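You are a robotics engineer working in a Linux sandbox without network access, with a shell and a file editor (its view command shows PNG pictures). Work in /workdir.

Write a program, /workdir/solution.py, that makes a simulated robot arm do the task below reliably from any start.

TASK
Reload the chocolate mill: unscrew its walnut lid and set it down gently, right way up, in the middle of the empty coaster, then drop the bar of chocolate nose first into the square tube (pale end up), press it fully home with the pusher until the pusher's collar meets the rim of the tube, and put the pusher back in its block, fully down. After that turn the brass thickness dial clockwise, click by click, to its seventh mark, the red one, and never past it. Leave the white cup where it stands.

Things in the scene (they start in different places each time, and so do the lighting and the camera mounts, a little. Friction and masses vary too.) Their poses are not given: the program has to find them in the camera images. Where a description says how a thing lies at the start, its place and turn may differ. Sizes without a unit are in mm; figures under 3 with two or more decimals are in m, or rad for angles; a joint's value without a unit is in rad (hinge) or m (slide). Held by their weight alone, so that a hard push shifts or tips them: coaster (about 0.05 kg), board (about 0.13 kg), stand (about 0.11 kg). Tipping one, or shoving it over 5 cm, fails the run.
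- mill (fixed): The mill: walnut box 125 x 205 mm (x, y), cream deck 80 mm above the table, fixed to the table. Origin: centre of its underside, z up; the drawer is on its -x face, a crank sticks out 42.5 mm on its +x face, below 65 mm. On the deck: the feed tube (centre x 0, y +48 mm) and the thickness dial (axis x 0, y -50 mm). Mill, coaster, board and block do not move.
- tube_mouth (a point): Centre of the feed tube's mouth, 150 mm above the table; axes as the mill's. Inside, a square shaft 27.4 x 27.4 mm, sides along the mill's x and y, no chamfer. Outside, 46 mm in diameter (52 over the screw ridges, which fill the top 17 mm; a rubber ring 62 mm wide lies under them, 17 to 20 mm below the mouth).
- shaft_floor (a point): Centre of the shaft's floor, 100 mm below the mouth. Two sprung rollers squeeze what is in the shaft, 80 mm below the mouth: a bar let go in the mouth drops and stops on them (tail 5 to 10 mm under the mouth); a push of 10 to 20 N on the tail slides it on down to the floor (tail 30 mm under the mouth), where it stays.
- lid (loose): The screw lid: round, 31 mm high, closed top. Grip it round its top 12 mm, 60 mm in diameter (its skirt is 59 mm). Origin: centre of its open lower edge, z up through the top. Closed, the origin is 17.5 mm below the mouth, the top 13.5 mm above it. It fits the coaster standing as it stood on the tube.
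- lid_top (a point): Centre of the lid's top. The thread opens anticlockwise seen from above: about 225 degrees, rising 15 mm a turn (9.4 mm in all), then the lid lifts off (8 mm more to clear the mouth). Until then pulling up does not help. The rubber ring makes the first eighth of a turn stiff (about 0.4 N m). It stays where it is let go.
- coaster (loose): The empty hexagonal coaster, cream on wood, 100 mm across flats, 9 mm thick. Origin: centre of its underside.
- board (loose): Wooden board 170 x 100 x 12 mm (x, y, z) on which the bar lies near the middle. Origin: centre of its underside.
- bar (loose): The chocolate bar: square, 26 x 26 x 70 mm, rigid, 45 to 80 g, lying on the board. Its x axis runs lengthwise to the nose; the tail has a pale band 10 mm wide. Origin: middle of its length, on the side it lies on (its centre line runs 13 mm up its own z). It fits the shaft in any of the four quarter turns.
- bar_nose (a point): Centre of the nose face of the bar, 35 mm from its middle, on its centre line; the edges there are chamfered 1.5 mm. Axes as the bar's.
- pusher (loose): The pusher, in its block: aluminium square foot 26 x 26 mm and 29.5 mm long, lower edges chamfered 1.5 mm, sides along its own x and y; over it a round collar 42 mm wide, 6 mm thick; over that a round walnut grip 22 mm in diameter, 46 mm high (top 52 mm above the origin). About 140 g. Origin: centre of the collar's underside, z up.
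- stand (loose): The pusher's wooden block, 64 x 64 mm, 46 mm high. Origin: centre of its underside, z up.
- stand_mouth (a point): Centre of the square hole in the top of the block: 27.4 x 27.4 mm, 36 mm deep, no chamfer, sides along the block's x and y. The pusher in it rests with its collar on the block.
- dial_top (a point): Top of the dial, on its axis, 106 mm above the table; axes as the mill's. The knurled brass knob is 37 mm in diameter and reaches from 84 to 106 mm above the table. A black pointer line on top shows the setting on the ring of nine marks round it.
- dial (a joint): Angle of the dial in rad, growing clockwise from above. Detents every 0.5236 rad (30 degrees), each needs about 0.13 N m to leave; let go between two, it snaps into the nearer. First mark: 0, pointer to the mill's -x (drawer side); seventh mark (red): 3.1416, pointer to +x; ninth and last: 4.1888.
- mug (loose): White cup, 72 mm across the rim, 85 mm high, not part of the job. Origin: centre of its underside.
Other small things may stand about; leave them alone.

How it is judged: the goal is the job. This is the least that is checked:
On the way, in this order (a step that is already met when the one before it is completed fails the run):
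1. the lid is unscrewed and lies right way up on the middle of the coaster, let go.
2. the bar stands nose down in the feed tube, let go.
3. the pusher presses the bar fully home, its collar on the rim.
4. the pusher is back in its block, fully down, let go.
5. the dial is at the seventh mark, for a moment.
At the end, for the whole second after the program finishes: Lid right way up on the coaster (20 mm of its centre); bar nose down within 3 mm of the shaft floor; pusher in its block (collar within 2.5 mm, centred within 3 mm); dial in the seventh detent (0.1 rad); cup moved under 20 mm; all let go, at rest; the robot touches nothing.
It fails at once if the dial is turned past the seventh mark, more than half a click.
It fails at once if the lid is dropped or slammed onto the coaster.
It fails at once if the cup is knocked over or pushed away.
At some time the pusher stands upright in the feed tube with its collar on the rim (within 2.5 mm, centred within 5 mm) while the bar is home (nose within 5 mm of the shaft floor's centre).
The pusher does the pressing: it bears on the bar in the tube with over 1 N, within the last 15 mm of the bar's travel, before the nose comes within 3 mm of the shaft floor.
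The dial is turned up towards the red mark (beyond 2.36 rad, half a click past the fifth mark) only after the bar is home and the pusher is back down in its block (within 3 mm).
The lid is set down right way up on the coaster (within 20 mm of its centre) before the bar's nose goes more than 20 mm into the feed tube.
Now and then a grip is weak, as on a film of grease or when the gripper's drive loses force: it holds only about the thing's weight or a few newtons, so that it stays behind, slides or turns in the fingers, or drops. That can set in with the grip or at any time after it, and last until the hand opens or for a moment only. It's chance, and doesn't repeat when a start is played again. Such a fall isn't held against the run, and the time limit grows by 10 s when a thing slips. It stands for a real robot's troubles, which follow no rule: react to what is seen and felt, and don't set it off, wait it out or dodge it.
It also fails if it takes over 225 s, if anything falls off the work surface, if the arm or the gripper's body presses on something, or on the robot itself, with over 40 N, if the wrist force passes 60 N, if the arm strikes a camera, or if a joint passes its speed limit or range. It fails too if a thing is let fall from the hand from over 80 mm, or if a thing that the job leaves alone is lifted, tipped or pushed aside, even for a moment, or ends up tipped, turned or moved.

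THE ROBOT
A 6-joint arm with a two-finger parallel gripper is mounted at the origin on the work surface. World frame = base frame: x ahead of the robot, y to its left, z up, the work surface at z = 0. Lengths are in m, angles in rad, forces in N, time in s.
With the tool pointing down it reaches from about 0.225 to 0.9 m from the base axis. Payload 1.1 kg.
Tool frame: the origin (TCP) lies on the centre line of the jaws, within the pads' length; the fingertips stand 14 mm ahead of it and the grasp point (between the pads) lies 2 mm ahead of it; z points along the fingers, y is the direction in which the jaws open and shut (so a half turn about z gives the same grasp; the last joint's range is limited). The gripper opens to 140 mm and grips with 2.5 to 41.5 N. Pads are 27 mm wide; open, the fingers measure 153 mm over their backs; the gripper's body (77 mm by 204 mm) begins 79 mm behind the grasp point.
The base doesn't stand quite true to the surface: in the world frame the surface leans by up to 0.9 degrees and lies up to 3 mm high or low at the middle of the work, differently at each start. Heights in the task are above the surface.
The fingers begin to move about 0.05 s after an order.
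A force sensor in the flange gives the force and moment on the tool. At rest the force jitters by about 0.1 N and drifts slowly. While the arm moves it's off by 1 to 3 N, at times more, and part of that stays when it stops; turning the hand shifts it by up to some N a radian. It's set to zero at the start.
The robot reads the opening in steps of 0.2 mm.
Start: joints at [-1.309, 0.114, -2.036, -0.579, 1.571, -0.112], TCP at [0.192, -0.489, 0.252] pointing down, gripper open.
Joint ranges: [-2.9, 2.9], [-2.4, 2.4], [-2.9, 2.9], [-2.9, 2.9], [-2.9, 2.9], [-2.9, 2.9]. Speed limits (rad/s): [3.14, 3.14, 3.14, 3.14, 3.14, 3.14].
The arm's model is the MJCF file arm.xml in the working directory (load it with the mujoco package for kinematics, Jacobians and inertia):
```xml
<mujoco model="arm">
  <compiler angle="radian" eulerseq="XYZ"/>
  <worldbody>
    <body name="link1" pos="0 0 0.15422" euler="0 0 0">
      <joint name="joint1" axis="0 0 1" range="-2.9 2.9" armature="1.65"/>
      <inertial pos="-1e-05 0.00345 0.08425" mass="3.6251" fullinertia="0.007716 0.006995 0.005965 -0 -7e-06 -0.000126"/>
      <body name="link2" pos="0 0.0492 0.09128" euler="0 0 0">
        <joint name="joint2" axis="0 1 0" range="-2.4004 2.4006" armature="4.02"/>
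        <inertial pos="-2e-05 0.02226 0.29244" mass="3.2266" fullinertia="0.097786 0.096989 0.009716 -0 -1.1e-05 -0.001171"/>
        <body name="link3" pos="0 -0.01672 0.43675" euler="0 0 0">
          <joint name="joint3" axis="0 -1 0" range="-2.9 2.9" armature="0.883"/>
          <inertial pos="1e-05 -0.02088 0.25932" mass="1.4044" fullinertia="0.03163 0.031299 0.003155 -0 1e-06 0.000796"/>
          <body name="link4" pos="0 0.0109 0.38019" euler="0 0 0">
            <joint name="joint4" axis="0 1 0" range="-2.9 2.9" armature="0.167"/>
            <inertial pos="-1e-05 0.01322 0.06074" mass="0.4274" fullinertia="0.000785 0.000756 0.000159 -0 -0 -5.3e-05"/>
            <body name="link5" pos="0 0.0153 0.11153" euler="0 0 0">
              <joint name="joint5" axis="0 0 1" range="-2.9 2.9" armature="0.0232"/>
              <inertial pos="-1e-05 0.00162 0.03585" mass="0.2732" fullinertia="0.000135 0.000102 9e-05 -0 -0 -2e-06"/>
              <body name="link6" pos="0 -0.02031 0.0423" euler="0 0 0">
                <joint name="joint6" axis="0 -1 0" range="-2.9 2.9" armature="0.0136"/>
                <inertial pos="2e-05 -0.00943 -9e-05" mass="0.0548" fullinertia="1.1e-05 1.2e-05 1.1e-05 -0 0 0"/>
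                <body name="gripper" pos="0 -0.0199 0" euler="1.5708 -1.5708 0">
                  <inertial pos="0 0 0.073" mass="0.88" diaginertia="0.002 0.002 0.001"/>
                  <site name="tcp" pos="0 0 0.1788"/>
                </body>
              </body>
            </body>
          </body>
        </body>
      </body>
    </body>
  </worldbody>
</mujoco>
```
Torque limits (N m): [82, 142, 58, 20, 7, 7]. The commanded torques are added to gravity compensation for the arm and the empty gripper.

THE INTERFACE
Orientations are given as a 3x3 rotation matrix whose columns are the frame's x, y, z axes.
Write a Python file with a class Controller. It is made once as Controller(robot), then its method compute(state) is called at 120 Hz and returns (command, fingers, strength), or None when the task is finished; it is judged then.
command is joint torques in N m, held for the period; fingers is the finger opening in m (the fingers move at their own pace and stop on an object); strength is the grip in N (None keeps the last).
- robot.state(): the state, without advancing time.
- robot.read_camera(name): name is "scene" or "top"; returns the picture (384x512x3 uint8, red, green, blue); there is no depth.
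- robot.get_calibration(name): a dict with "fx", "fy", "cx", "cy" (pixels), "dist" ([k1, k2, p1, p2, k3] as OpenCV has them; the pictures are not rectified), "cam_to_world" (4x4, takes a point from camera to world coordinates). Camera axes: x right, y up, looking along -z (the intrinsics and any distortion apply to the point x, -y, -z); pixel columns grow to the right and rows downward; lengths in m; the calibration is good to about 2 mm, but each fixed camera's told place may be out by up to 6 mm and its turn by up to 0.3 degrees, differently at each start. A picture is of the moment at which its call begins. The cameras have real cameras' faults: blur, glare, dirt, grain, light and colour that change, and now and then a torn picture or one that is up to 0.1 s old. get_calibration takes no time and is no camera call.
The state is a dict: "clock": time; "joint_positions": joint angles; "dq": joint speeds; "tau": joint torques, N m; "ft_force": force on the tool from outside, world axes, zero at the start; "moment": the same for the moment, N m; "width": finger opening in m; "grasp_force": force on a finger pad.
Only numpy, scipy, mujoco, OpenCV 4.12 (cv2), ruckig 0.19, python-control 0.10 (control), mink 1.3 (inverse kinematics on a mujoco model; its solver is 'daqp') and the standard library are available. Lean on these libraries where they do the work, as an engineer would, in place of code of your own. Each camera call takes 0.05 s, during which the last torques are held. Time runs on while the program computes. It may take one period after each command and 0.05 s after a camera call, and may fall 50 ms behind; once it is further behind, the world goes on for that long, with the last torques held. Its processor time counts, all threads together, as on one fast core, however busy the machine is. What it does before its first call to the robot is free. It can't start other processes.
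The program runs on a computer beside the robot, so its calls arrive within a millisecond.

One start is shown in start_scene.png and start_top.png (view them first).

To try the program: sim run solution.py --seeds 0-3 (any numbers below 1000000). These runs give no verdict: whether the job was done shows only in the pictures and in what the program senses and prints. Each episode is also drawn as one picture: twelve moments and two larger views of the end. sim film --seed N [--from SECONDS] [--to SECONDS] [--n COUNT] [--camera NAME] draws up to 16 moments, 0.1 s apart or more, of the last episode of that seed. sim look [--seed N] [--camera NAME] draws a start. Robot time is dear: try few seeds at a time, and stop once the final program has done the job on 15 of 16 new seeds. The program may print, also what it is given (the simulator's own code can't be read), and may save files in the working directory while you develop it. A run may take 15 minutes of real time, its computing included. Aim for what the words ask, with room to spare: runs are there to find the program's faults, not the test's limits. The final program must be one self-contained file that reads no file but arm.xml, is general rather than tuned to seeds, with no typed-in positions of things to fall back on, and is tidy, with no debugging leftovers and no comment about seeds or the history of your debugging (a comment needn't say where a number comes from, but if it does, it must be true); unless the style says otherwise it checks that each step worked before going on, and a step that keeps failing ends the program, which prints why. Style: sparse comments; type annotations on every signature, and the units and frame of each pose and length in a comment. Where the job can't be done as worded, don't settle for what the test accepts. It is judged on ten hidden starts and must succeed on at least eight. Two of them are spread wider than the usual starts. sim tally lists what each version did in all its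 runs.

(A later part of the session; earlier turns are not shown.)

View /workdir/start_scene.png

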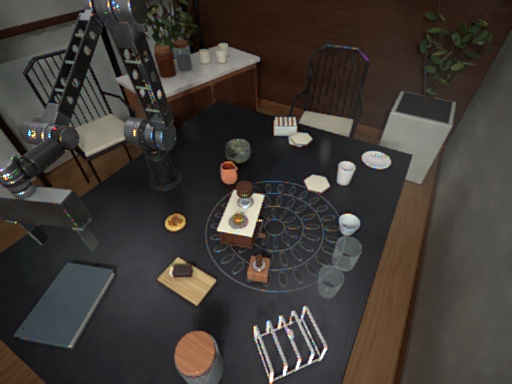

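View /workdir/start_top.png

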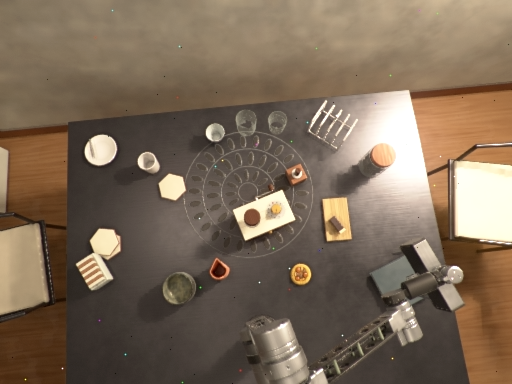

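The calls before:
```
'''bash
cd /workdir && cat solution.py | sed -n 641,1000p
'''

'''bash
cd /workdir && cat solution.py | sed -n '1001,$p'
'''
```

```text
    def wrench(self, samples: int = 3) -> Array:
        """Force and moment on the tool since the last tare, world axes."""
        turned = (self.pose.R - self.tares[-1][0]) @ self.turning_bias if self.tares else np.zeros(3)
        return np.mean(list(self.wrenches)[-samples:], 0) - self.bias - np.r_[turned[:2], 0, 0, 0, 0]

    def check_hold(self) -> None:
        if self.held_width is not None and self.width < self.held_width - 0.006:
            self.held_width = None
            raise Setback("it slipped out of the fingers")

    def wait(self, seconds: float) -> Steps:
        for _ in range(round(seconds / DT)):
            yield

    def rest(self) -> Steps:
        """Leave the arm to its joint friction, so that it stays put through a long computation."""
        self.resting = True
        yield
        self.resting = True

    def tare(self, settle: float = 0.25) -> Steps:
        """Zero the force sensor, and refit the part of its offset that turns with the hand."""
        yield from self.wait(settle)
        self.bias, self.drift = np.mean(self.wrenches, 0), np.zeros(3)
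        self.tares.append((self.pose.R, self.bias[:3]))
        axes, forces = (np.array(column)[:, :2] for column in zip(*self.tares))
        axes, forces = (axes - axes.mean(0)).reshape(-1, 3), (forces - forces.mean(0)).ravel()
        self.turning_bias = np.linalg.solve(axes.T @ axes + 0.02 * np.eye(3), axes.T @ forces)

    def aim(self, pose: Pose) -> None:
        q = self.kinematics.follow(self.q_goal, pose)
        if np.abs(q - self.q_goal).max() > 2.8 * DT or (np.abs(q) > Kinematics.LIMIT + 0.03).any():
            raise Failure("a move leaves the arm's range")
        self.q_goal, self.goal = q, pose

    def swing(self, q: Array) -> Steps:
        """Move straight in joint space, more gently when holding something."""
        start, span = self.q_goal, q - self.q_goal
        pace, push = (1.3, 2.0) if self.held_width is None else (0.9, 1.2)
        for s in share(np.abs(span * [1, 1, 1, 0.7, 0.7, 0.5]).max(), pace, push):
            self.q_goal = start + s * span
            yield
        self.goal = self.kinematics.forward(q)

    def line(self, to: Array, speed: float = 0.2, guard: float | None = None) -> Steps:
        """Move the TCP straight. With a guard, stop at that opposing force and return True."""
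        start, span = self.goal, to - self.goal.p
        length = float(np.linalg.norm(span))
        for s in share(length, speed, 0.7):
            self.aim(start.shifted(s * span))
            yield
            if guard is not None and -self.wrench()[:3] @ span > guard * length:
                self.aim(Pose(self.pose.p + np.cross(np.cross(span, self.goal.p - self.pose.p), span) / length ** 2,
                              start.R))
                yield
                return True
        return False

    def rise(self, height: float, speed: float = 0.2) -> Steps:
        yield from self.line(self.goal.p + height * UP, speed)

    def touch(self, lowest: float, speed: float = 0.02) -> Steps:
        """Go down until something is felt; the TCP's height there, or None if `lowest` was reached."""
        yield from self.tare()
        met = yield from self.line(np.append(self.goal.p[:2], lowest), speed, 2.3)
        return float(self.pose.p[2]) if met else None

    def give_way(self, lift: float | None, band: float = 0.5, speed: float = 0.02, spin: float = 0.0,
                 climb: float = 0.0) -> None:
        """One period of yielding sideways while seeking an upward force `lift` (None: none sought).

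        `spin` (rad) about the vertical and `climb` (m) are added as they are."""
        force = self.wrench(2)[:3]
        excess = np.append(beyond(force[:2], band), 0.0 if lift is None else force[2] - lift)
        self.drift += (np.clip(self.SOFTNESS * excess, -speed, speed) - self.drift) * DT / 0.05
        self.aim(Pose(self.goal.p + self.drift * DT + climb * UP, turn(UP, spin) @ self.goal.R))

    def press(self, to: float, force: float, speed: float = 0.02, twist: bool = False) -> Steps:
        """Push the TCP down or pull it up to height `to`, yielding sideways; False if it stalls at `force`."""
        sign = np.sign(self.pose.p[2] - to)
        heights: deque[float] = deque(maxlen=45)
        self.drift, self.peak_lift = np.zeros(3), 0.0
        while sign * (self.pose.p[2] - to) > 0:
            spin = float(np.clip(beyond(self.wrench()[5], 0.03), -0.15, 0.15)) * DT if twist else 0.0
            self.give_way(sign * force, speed=speed, spin=spin)
            yield
            heights.append(self.pose.p[2])
            self.peak_lift = max(self.peak_lift, self.wrench()[2])
            if len(heights) == heights.maxlen and sign * (heights[0] - heights[-1]) < 0.00015:
                return False
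        return True

    def ease(self, seconds: float = 0.3) -> Steps:
        for _ in range(round(seconds / DT)):
            self.give_way(0.0)
            yield

    def set_fingers(self, opening: float) -> Steps:
        self.opening, self.held_width = opening, None
        for _ in range(round(1.5 / DT)):
            if abs(self.width - opening) < 0.002:
                return
            yield

    def grip(self, size: float, centre: bool) -> Steps:
        """Close firmly on a thing `size` wide, moving onto its middle if `centre`."""
        for _ in range(3):
            yield from self.tare()
            yield from self.close_fingers(size, centre)
            if abs(self.width - size) < 0.004 and self.pad_force > 0.6 * FIRM:
                self.held_width = self.width
                return
            print(f"Poor grip ({self.width * 1000:.0f} mm, {self.pad_force:.0f} N); opening the fingers.")
            yield from self.set_fingers(max(self.width, size) + 0.016)
        raise Setback("the fingers got no firm hold")

    def close_fingers(self, size: float, centre: bool) -> Steps:
        widths: deque[float] = deque(maxlen=30)
        shut, self.strength = size - 0.02, 10.0
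        for _ in range(round(2.5 / DT)):
            self.opening = max(self.opening - 0.04 * DT, shut)
            if self.opening < size - 0.003:
                self.strength = min(self.strength + 100 * DT, FIRM)
            if centre:
                self.give_way(None, band=0.4)
            yield
            widths.append(self.width)
            calm = not centre or np.linalg.norm(self.wrench(12)[:2]) < 1.0
            if self.opening == shut and np.ptp(widths) < 0.0003 and calm:
                return


# ---------------------------------------------------------------- the job

ANY_YAW = np.radians(np.arange(0, 360, 10))
QUARTER_TURNS = np.arange(4) * np.pi / 2
# The pose of a bar standing on its nose, relative to the middle of the nose face, m.
NOSE_DOWN = Pose(np.zeros(3), turn((0, 1, 0), np.pi / 2)) @ Pose.upright((-BAR_LENGTH / 2, 0, -BAR_WIDTH / 2), 0)
BAR_RESTS = ([Pose.upright((0, 0, 0), yaw) for yaw in np.radians(np.arange(0, 360, 30))],
             [Pose.upright((0, 0, 0), yaw) @ NOSE_DOWN for yaw in np.radians([0, 45])])
LID_RESTS = ([Pose.upright((0, 0, 0), 0)],)


def stands(bar: Pose) -> bool:
    return bool(bar.R[2, 0] < -0.5)


class Job:
    ATTEMPTS = 5
    HEADROOM = 0.18  # m above the surface; nothing on the table is expected to be taller
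    LID_GRIP = 0.007  # m, TCP below the lid's top
    HANDLE_GRIP = 0.008 + FINGERTIP  # m, TCP above the pusher's origin: the fingertips are just over the collar

    def __init__(self, robot: Any, arm: Arm) -> None:
        self.robot, self.arm, self.kinematics = robot, arm, arm.kinematics
        self.eyes = Eyes([robot.get_calibration(name) for name in Eyes.NAMES])
        self.parked = np.zeros(6)  # joints at which the arm is out of both cameras' way
        self.looked_at = -np.inf  # s
        self.mill = self.block = self.board = self.coaster = Pose(np.zeros(3), np.eye(3))  # m, world; set by survey
        self.mill_felt = self.lid_off = self.pusher_in_tube = self.bar_met = self.pressed = False
        self.bar_start: Array | None = None  # where the bar first lay, m
        self.let_go_at = np.zeros(3)  # TCP when the last attempt went wrong, m
        self.felt_empty: list[Array] = []  # points where the fingers found nothing, m
        self.marks = np.zeros(9)  # log-probability of each dial setting

    def run(self) -> Steps:
        self.parked = self.arm.q.copy()
        yield from self.persist("finding the things", self.survey)
        yield from self.persist("moving the lid", self.move_lid)
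        yield from self.persist("loading the bar", self.load_bar)
        yield from self.persist("pressing the bar home", self.press_bar)
        yield from self.persist("setting the dial", self.set_dial)
        print("Done: lid on the coaster, bar pressed home, pusher in its block, dial on the red mark.")

    def persist(self, name: str, step: Callable[[], Steps]) -> Steps:
        for _ in range(self.ATTEMPTS):
            try:
                return (yield from step())
            except Setback as setback:
                print(f"Setback in {name}: {setback}.")
                self.looked_at = -np.inf
                if np.abs(self.arm.q - self.parked).max() > 0.05:
                    self.let_go_at = self.arm.pose.p
        raise Failure(f"{name} keeps going wrong")

    # ---- looking

    def look(self, frames: int = 6) -> Steps:
        """Park the arm and take pictures, unless it has stayed parked since the last ones."""
        if np.abs(self.arm.q - self.parked).max() < 0.01 and self.arm.clock - self.looked_at < 2.0:
            return
        yield from self.travel(self.parked)
        yield from self.arm.wait(0.2)
        pictures: list[list[Array]] = [[] for _ in Eyes.NAMES]
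        for _ in range(frames):
            for name, taken in zip(Eyes.NAMES, pictures):
                yield from self.arm.rest()
                taken.append(self.robot.read_camera(name))
        for camera, taken in zip(self.eyes.cameras, pictures):
            camera.expose(taken)
        self.looked_at = self.arm.clock

    def survey(self) -> Steps:
        yield from self.look(8)
        mill = self.eyes.find_mill()
        self.mill = mill.pose
        self.eyes.align(mill, self.mill.p)
        self.coaster = self.eyes.find_coaster(0.0)
        self.block = self.eyes.find_block(0.0)
        self.board = self.eyes.find_board(0.0, apart=[*self.obstacles, (COASTER, self.coaster)])
        self.eyes.remember()

    def correct(self, offset: Array) -> None:
        """Move the cameras, and all they have seen, by the error found on touching the mill."""
        for camera in self.eyes.cameras:
            camera.position += offset
        self.mill, self.block, self.board, self.coaster = (
            pose.shifted(offset) for pose in (self.mill, self.block, self.board, self.coaster))

    def find_fallen(self, model: Model, ways: Sequence[Sequence[Pose]], vacated: Array) -> Pose | None:
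        """Where a thing that was lifted from `vacated` has come to rest; None if nowhere but at the tube."""
        ignored = [(vacated, 0.04), (self.mill.at(TUBE_AT), 0.025), (self.arm.pose.at((0, 0, -0.05)), 0.16)]
        supports = [(COASTER, self.coaster), (BOARD, self.board), (MILL[1:], self.mill)]
        places = self.eyes.changed_places(self.let_go_at, ignored, supports)
        pose = self.eyes.find_fallen(model, ways, places, self.felt_empty)
        return None if pose is None or self.at_tube(pose.p) else pose

    def at_tube(self, p: Array) -> bool:
        return bool(np.linalg.norm((p - self.mill.at(TUBE_AT))[:2]) < 0.03)

    @property
    def obstacles(self) -> list[Thing]:
        lid = [(LID, self.coaster.shifted(COASTER_HEIGHT * UP))] if self.bar_start is not None else []
        return [(MILL, self.mill), (FULL_BLOCK, self.block), *lid]

    # ---- moving

    def clearance(self, hand: Pose, opening: float, things: Sequence[Thing]) -> float:
        points = hand.at(hand_points(opening))
        return min((float(distance(points, model, pose).min()) for model, pose in things), default=np.inf)

    def plan_down(self, p: Array, yaws: Array, opening: float = 0.0, things: Sequence[Thing] = (),
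                  spin: float = 0.0) -> Array:
        """Joints with the hand pointing down at p, at the roomiest yaw from which it can go on to turn by `spin`."""
        options = []
        for yaw in yaws:
            q = self.kinematics.solve(hand_down(p, yaw))
            if q is not None and abs(q[5] - spin) < Kinematics.LIMIT[5]:
                room = min(self.clearance(hand_down(p, yaw), opening, things), 0.03)
                options.append((0.002 * abs(q[5] - self.arm.q_goal[5]) - room, room, q))
        if not options:
            raise Failure(f"cannot reach {p.round(3)}")
        _, room, q = min(options, key=itemgetter(0))
        if room < 0:
            raise Failure(f"no room for the hand at {p.round(3)}")
        return q

    def raised(self, q: Array, height: float) -> Array:
        return self.kinematics.follow(q, self.kinematics.forward(q).shifted(height * UP), 12)

    def travel(self, q: Array, opening: float | None = None, hang: float = 0.02) -> Steps:
        """Up, across above everything and down to q; the hand and what it holds reach `hang` below the TCP."""
        arm, goal = self.arm, self.kinematics.forward(q)
        if np.abs(q - arm.q_goal).max() < 0.005:
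            return
        floor = self.mill.p[2] + self.HEADROOM
        corners = np.array([[x, y, -0.077] for x in (-0.04, 0.04) for y in (-0.102, 0.102)])  # body, m, tool frame
        for height in floor + hang + np.arange(0, 0.2, 0.015):
            start = self.raised(arm.q_goal, max(height - arm.goal.p[2], 0))
            end = self.raised(q, max(height - goal.p[2], 0))
            path = [self.kinematics.forward(start + s * (end - start)) for s in np.linspace(0, 1, 7)]
            if min(min(pose.at(corners)[:, 2].min(), pose.p[2] - hang) for pose in path) > floor - 0.005:
                break
        yield from arm.line(path[0].p)
        arm.check_hold()
        if opening is not None:
            arm.opening = opening
        yield from arm.swing(end)
        arm.check_hold()
        if opening is not None:
            yield from arm.set_fingers(opening)
        yield from self.lower(goal.p)
        arm.check_hold()

    def lower(self, to: Array) -> Steps:
        if np.linalg.norm(to - self.arm.goal.p) > 0.0005:
            yield from self.arm.tare(0.05)
            if (yield from self.arm.line(to, 0.12, 8.0)):
                yield from self.arm.rise(0.03)
                if self.arm.held_width is not None:
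                    raise Failure("what the hand holds met something on its way down")
                raise Setback("the hand met something on its way down")

    def feel_top(self, name: str, q: Array, reach: float) -> Steps:
        """The height of the face that the shut fingers meet within `reach` below joints q."""
        yield from self.travel(q, 0.0)
        height = yield from self.arm.touch(self.arm.goal.p[2] - reach)
        if height is None:
            self.felt_empty.append(self.arm.pose.p)
            raise Setback(f"felt no top where the {name} should be")
        yield from self.arm.rise(0.008)
        return height - FINGERTIP

    def centre_on(self, size: float, spin: float) -> Steps:
        """Grip a round thing, let go and grip it again after a quarter turn `spin`, to end on its axis."""
        arm = self.arm
        yield from arm.grip(size, True)
        first = arm.pose
        yield from arm.set_fingers(size + 0.02)
        yield from arm.swing(arm.q_goal - spin * np.eye(6)[5])
        yield from arm.line(arm.goal.p + first.R[:, 1] * ((first.p - arm.goal.p) @ first.R[:, 1]))
        yield from arm.grip(size, True)

    def enter(self, seat: Array, yaw: float, depth: float, twist: bool) -> Steps:
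        """Work the held square end `depth` into a hole turned by `yaw`; `seat` is the TCP as it should reach the rim.

        Returns the TCP's height at the rim, felt beside the hole, or None if the hole was not found."""
        arm, axes = self.arm, turn(UP, yaw)
        yield from arm.line(np.append(seat[:2], arm.goal.p[2]) + axes @ [0.005, 0.005, 0])
        rim = yield from arm.touch(seat[2] - 0.012)
        arm.check_hold()
        if rim is None:
            return None
        for cell in sorted(itertools.product((0, 1, -1), repeat=2), key=lambda cell: np.hypot(*cell)):
            yield from arm.line(np.append(arm.goal.p[:2], rim + 0.0025))
            yield from arm.line(np.append(seat[:2], rim + 0.0025) + axes @ np.append(cell, 0) * 0.003)
            yield from arm.tare()
            entered = yield from arm.press(rim - depth, 6.0, twist=twist)
            arm.check_hold()
            if entered:
                return rim
        return None

    # ---- the lid

    def move_lid(self) -> Steps:
        arm = self.arm
        fallen = None
        if self.lid_off or self.felt_empty:
            yield from self.look()
            with suppress(Setback):
                self.coaster = self.eyes.find_coaster(self.coaster.p[2], self.coaster.p)
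            fallen = self.find_fallen(LID, LID_RESTS, self.mill.at(TUBE_AT))
        yield from (self.unscrew_lid() if fallen is None else self.pick_up_lid(fallen))
        self.lid_off = True
        rest = self.coaster.p + (COASTER_HEIGHT + LID_HEIGHT - self.LID_GRIP) * UP  # TCP with the lid down, m
        q = self.plan_down(rest, ANY_YAW, LID_WIDTH + 0.02, self.obstacles)
        yield from self.travel(self.raised(q, 0.032), hang=LID_HEIGHT)
        height = yield from arm.touch(rest[2] - 0.016)
        arm.check_hold()
        yield from arm.set_fingers(LID_WIDTH + 0.02)
        yield from self.look()
        lid = self.eyes.fit(LID, self.coaster.shifted(COASTER_HEIGHT * UP), (CREAM, CREAM))
        off_middle = np.linalg.norm((lid.poses[0].p - self.coaster.p)[:2])  # m
        if height is None or lid.likeness[0] < 0.4 or off_middle > 0.01:
            raise Setback("the lid is not on the middle of the coaster")
        print(f"The lid is on the coaster, {off_middle * 1000:.0f} mm from its middle.")
        self.eyes.remember()

    def unscrew_lid(self) -> Steps:
```

```text
        arm, first = self.arm, not self.mill_felt
        thread, spare = np.radians(225), np.radians(25)
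        top = self.mill.at(TUBE_AT) + LID_ABOVE_MOUTH * UP  # the closed lid's top, m
        q = self.plan_down(top + (FINGERTIP + 0.02) * UP, ANY_YAW, spin=thread + spare)
        if first:
            q[5] -= np.pi / 2  # centring adds a quarter turn
        height = yield from self.feel_top("lid", q, 0.036 if first else 0.026)
        yield from arm.set_fingers(LID_WIDTH + 0.034)
        yield from self.lower(np.append(top[:2], height - self.LID_GRIP))
        if first:
            yield from self.centre_on(LID_WIDTH, -np.pi / 2)
            self.correct(np.append(arm.pose.p[:2], height) - top)
            self.mill_felt = True
        else:
            yield from arm.grip(LID_WIDTH, True)
        risen = 0.0 if first else height - top[2] - 0.0005
        angle, done = float(np.clip(thread - risen / THREAD_RISE, 0, thread)) + spare, 0.0
        for s in share(angle, 1.3, 2.5):
            step = s * angle - done
            done += step
            arm.give_way(-1.0, band=2.5, spin=step, climb=step * THREAD_RISE)
            yield
        if not (yield from arm.press(arm.pose.p[2] + 0.012, 10.0)):
            yield from arm.ease()
            yield from arm.set_fingers(LID_WIDTH + 0.02)
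            raise Setback("the lid is still on its thread")
        yield from arm.rise(0.025, 0.08)
        yield from arm.wait(0.15)
        arm.check_hold()

    def pick_up_lid(self, lid: Pose) -> Steps:
        hold = lid.p + (LID_HEIGHT - self.LID_GRIP) * UP  # TCP, m
        q = self.plan_down(hold, ANY_YAW, LID_WIDTH + 0.024, self.obstacles)
        height = yield from self.feel_top("lid", self.raised(q, self.LID_GRIP + FINGERTIP + 0.015), 0.027)
        yield from self.arm.set_fingers(LID_WIDTH + 0.024)
        yield from self.lower(np.append(hold[:2], height - self.LID_GRIP))
        yield from self.arm.grip(LID_WIDTH, False)
        yield from self.arm.rise(0.03, 0.06)

    # ---- the bar

    def locate_bar(self) -> Pose | None:
        """Where the bar lies or stands; None if it is seen in the tube, or has gone to the tube and is nowhere else."""
        if self.bar_start is None:
            bar = self.eyes.find_bar(self.board)
            self.bar_start = bar.at((0, 0, BAR_WIDTH / 2))
            return bar
        if self.eyes.sees_tail(self.mill):
            print("The bar's pale end shows in the tube.")
            return None
        self.block = self.eyes.find_block(self.block.p[2], self.block.p)
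        self.board = self.eyes.find_board(self.board.p[2], self.board.p)
        fallen = self.find_fallen(BAR, BAR_RESTS, self.bar_start)
        if fallen is not None and (stands(fallen) or distance(fallen.p[None] - UP, BOARD, self.board)[0] > 0):
            return fallen
        try:
            return self.eyes.find_bar(self.board)
        except Setback:
            if fallen is None and not self.at_tube(self.let_go_at):
                raise
            return fallen

    def plan_bar(self, bar: Pose) -> tuple[Array, Array] | None:
        """Joints for gripping the bar, the hand tilted toward its nose, and for holding it at the tube's mouth."""
        standing = stands(bar)
        things = self.obstacles + [(BOARD, self.board)] * bool(bar.p[2] < self.board.p[2] + BOARD_HEIGHT / 2)
        grasp = np.array([-0.016, 0.0, BAR_WIDTH / 2 if standing else 0.020])  # m, in the bar's frame
        tilts = np.radians([90, 70, 110] if standing else [20, 15, 25, 8, 0, 30, 37, 45])
        mouths = [Pose.upright(self.mill.at(TUBE_AT), self.mill.yaw + yaw) @ NOSE_DOWN for yaw in QUARTER_TURNS]
        comfortable = np.array([2.5, 2.0, 2.6, 2.1, 2.7, 2.6])  # rad
        options = []
        for tilt, flip in itertools.product(tilts, (0, np.pi)):
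            R = turn((0, 1, 0), -tilt) @ turn(UP, flip) @ POINTING_DOWN
            hold = Pose(grasp - GRASP_POINT * R[:, 2], R)  # TCP in the bar's frame, m
            pick = self.kinematics.solve(bar @ hold)
            room = self.clearance(bar @ hold, BAR_WIDTH + 0.024, things)
            if pick is None or room < 0.004 or self.kinematics.solve((bar @ hold).shifted(0.06 * UP)) is None:
                continue
            for mouth in mouths:
                place = self.kinematics.solve(mouth @ hold)
                if place is None or self.kinematics.solve((mouth @ hold).shifted(0.1 * UP)) is None:
                    continue
                wrist = np.vstack([self.kinematics.wrist(pick), self.kinematics.wrist(place)])
                lowest, off_mill = wrist[:, 2].min() - self.mill.p[2], distance(wrist, MILL, self.mill).min()
                if lowest < 0.09 or off_mill < 0.05:
                    continue
                cost = (200 * max(0.015 - room, 0) + 40 * max(0.17 - lowest, 0) + 100 * max(0.08 - off_mill, 0)
                        + 0.25 / np.sin(place[4]) + 2 * abs(tilt - tilts[0]) + 0.08 * np.abs(place - pick).sum()
                        + 3 * np.maximum(np.abs([pick, place]) - comfortable, 0).sum() + max(place[2] + 1.1, 0))
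                options.append((cost, pick, place))
        if not options:
            return None
        return min(options, key=itemgetter(0))[1:3]

    def load_bar(self) -> Steps:
        arm = self.arm
        yield from self.look()
        bar = self.locate_bar()
        if bar is None:
            return
        on_deck = bar.p[2] > self.mill.p[2] + DECK_HEIGHT / 2  # where the pale band does not show
        plan = None if on_deck and not stands(bar) else self.plan_bar(bar)
        top = bar.at((-BAR_LENGTH / 2, 0, BAR_WIDTH / 2) if stands(bar) else (0, 0, BAR_WIDTH))
        over_board = np.radians([90, -90, 60, -60, 120, -120])  # yaws that keep the hand's long side there
        yaws = self.board.yaw + over_board if np.linalg.norm(bar.p - self.board.p) < 0.06 else ANY_YAW
        q = self.plan_down(top + FINGERTIP * UP, yaws, 0.0, self.obstacles)
        error = (yield from self.feel_top("bar", self.raised(q, 0.018), 0.036)) - top[2]
        try:
            if plan is None:
                raise Setback("the bar cannot be taken to the tube from where it is")
            pick, place = self.raised(plan[0], error), plan[1]
            yield from self.travel(pick, BAR_WIDTH + 0.024)
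        except Setback:
            if not stands(bar):
                yield from self.move_to_board(bar.shifted(error * UP))
            raise
        yield from arm.grip(BAR_WIDTH, False)
        yield from arm.rise(0.03, 0.06)
        arm.check_hold()
        yield from self.travel(self.raised(place, 0.025), hang=0.06)
        seat = self.kinematics.forward(place).p  # TCP with the nose at the rim, m
        rim = yield from self.enter(seat, self.mill.yaw, 0.006, False)
        if rim is not None:
            yield from arm.press(max(rim, seat[2] - 0.003) - 0.026, 8.0)
            yield from arm.ease()
        if rim is None or rim - arm.pose.p[2] < 0.02:
            yield from self.put_back(pick)
            raise Setback("the bar does not sit in the fingers as gripped")
        yield from arm.set_fingers(BAR_WIDTH + 0.02)
        yield from arm.wait(0.3)
        self.let_go_at = self.mill.at(TUBE_AT)
        yield from self.look()
        if self.locate_bar() is not None:
            raise Setback("the bar did not go into the tube")

    def move_to_board(self, bar: Pose) -> Steps:
        """Take the lying bar by its two ends and lay it along the middle of the board."""
        opening, hold, sideways = BAR_LENGTH + 0.028, (BAR_WIDTH + 0.002) * UP, np.radians([90, -90])
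        yield from self.travel(self.plan_down(bar.p + hold, bar.yaw + sideways, opening, self.obstacles), opening)
        yield from self.arm.grip(BAR_LENGTH, False)
        yield from self.arm.rise(0.03, 0.06)
        q = self.plan_down(self.board.p + BOARD_HEIGHT * UP + hold, self.board.yaw + sideways, opening, self.obstacles)
        yield from self.put_back(q)

    def put_back(self, q: Array) -> Steps:
        """Set the bar down by feel; at joints q it would just rest if it sat in the fingers as gripped."""
        yield from self.travel(self.raised(q, 0.06), hang=0.06)
        yield from self.arm.touch(self.kinematics.forward(q).p[2] - 0.012, 0.03)
        yield from self.arm.set_fingers(self.arm.width + 0.02)
        yield from self.arm.wait(0.3)

    # ---- the pusher

    def press_bar(self) -> Steps:
        arm = self.arm
        held_yaw = yield from self.take_pusher()
        if not self.pressed:
            mouth = Pose(self.mill.at(TUBE_AT), self.mill.R)
            rim = yield from self.offer_pusher(mouth, held_yaw, True)
            if rim is not None:
                yield from arm.press(rim - 0.022, 30.0, twist=True)
                self.bar_met |= arm.peak_lift > 5.0
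                self.pressed = yield from self.seat_pusher(mouth, rim, 30.0)
                if not (yield from arm.press(rim + 0.002, 15.0)):
                    raise Failure("the pusher is stuck in the tube")
        mouth = self.block.shifted(BLOCK_HEIGHT * UP)
        rim = yield from self.offer_pusher(mouth, held_yaw, False)
        if rim is None:
            raise Failure("the pusher does not find the hole in its block")
        seated = yield from self.seat_pusher(mouth, rim, 8.0)
        yield from arm.set_fingers(HANDLE_WIDTH + 0.02)
        if not (seated and self.pressed):
            raise Setback("the pusher did not go fully down")
        if not self.bar_met:
            raise Failure("the pusher met no bar in the tube")
        yield from self.look()
        self.eyes.best("pusher in its block", FULL_BLOCK, [self.block], 1)

    def take_pusher(self) -> Steps:
        """Lift the pusher out of the block or the tube; returns the hand's yaw relative to its foot."""
        arm, in_tube = self.arm, self.pusher_in_tube
        mouth = Pose(self.mill.at(TUBE_AT), self.mill.R) if in_tube else self.block.shifted(BLOCK_HEIGHT * UP)
        above = 0.035 if in_tube else 0.014  # m; in the tube it may stand on the bar
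        q = self.plan_down(mouth.p + (PUSHER_TOP + FINGERTIP + above) * UP, ANY_YAW)
        q[5] = np.pi / 4  # the handle is round, so start where the last joint has room either way
        try:
            top = yield from self.feel_top("pusher", q, above + 0.014)
        except Setback:
            self.pusher_in_tube = not in_tube
            raise
        yield from arm.set_fingers(HANDLE_WIDTH + 0.02)
        yield from self.lower(np.append(mouth.p[:2], top - PUSHER_TOP + self.HANDLE_GRIP))
        yield from self.centre_on(HANDLE_WIDTH, np.pi / 2)
        if not (yield from arm.press(arm.pose.p[2] + 0.015, 12.0)):
            raise Failure("the pusher is stuck")
        if not in_tube:
            self.block = Pose(np.append(arm.pose.p[:2], top - PUSHER_TOP - BLOCK_HEIGHT), self.block.R)
        yield from arm.rise(0.035, 0.06)
        return arm.pose.yaw - mouth.yaw

    def offer_pusher(self, mouth: Pose, held_yaw: float, tube: bool) -> Steps:
        seat = mouth.p + (self.HANDLE_GRIP + FOOT_LENGTH) * UP  # TCP with the foot at the rim, m
        q = self.plan_down(seat + 0.04 * UP, mouth.yaw + held_yaw + QUARTER_TURNS)
        yield from self.travel(q, hang=0.072)
        self.pusher_in_tube = tube
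        return (yield from self.enter(seat, mouth.yaw, 0.0035, True))

    def seat_pusher(self, mouth: Pose, rim: float, force: float) -> Steps:
        """Push until it stops; True if that is with the whole foot in the hole."""
        stopped = not (yield from self.arm.press(mouth.p[2] + self.HANDLE_GRIP - 0.007, force, twist=True))
        depth = rim - self.arm.pose.p[2]
        hole = "tube" if self.pusher_in_tube else "block"
        print(f"The pusher's foot is {depth * 1000:.1f} mm into the {hole} at {self.arm.wrench()[2]:.0f} N.")
        yield from self.arm.ease()
        return stopped and depth > FOOT_LENGTH - 0.0015

    # ---- the dial

    def set_dial(self) -> Steps:
        """Turn to one click short of the red mark, look, and only then make the last click."""
        for _ in range(3):
            yield from self.look()
            belief = self.read_dial()
            if belief[RED_MARK] > 0.95:
                return
            highest = int(np.nonzero(belief > 0.01)[0].max())
            if highest >= RED_MARK:
                raise Setback("cannot tell whether the dial is short of the red mark")
            yield from self.click_dial(max(RED_MARK - 1 - highest, 1))
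        yield from self.look()
        if self.read_dial()[RED_MARK] <= 0.95:
            raise Setback("the dial is not on the red mark")

    def read_dial(self) -> Array:
        evidence = self.eyes.pointer_evidence(self.eyes.fit(MILL, self.mill))
        self.marks += evidence
        print(f"The dial looks to be on mark {evidence.argmax() + 1}; all told it is on {self.marks.argmax() + 1}.")
        return softmax(self.marks)

    def click_dial(self, clicks: int) -> Steps:
        arm, opening = self.arm, KNOB_WIDTH + 0.016
        tube = [(MILL[4:], self.mill)]
        q = self.plan_down(self.mill.at(DIAL_AT) - 0.003 * UP, ANY_YAW, opening, tube, -clicks * CLICK)
        yield from self.travel(q, opening)
        yield from arm.grip(KNOB_WIDTH, True)
        for click in range(clicks):
            angle = CLICK * (0.85 if click == clicks - 1 else 1.0)  # the detent finishes the last one
            done, climbing, falling = 0.0, [], []
            for s in share(angle, 0.9, 5.0):
                arm.give_way(None, band=1.5, spin=done - s * angle)
                done = s * angle
                yield
                if 0.05 < done / CLICK < 0.35:
                    climbing.append(arm.wrench()[5])
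                elif 0.65 < done / CLICK < 0.85:
                    falling.append(arm.wrench()[5])
            yield from arm.wait(0.15)
            felt = np.mean(climbing) - np.mean(falling) > 0.13  # N m: the detent resists, then pulls the knob in
            belief, moved = softmax(self.marks), 0.999 if felt else 0.5
            self.marks = np.log(moved * np.append(0, belief[:-1]) + (1 - moved) * belief + 1e-7)
            if not felt:
                break
        yield from arm.set_fingers(opening)


class Controller:
    def __init__(self, robot: Any) -> None:
        self.arm = Arm()
        self.steps = Job(robot, self.arm).run()

    def compute(self, state: dict[str, Any]) -> tuple[Array, float, float] | None:
        self.arm.sense(state)
        try:
            next(self.steps)
        except StopIteration:
            return None
        except Failure as reason:
            print(f"Stopped: {reason}.")
            return None
        return self.arm.torque(), self.arm.opening, self.arm.strength
```

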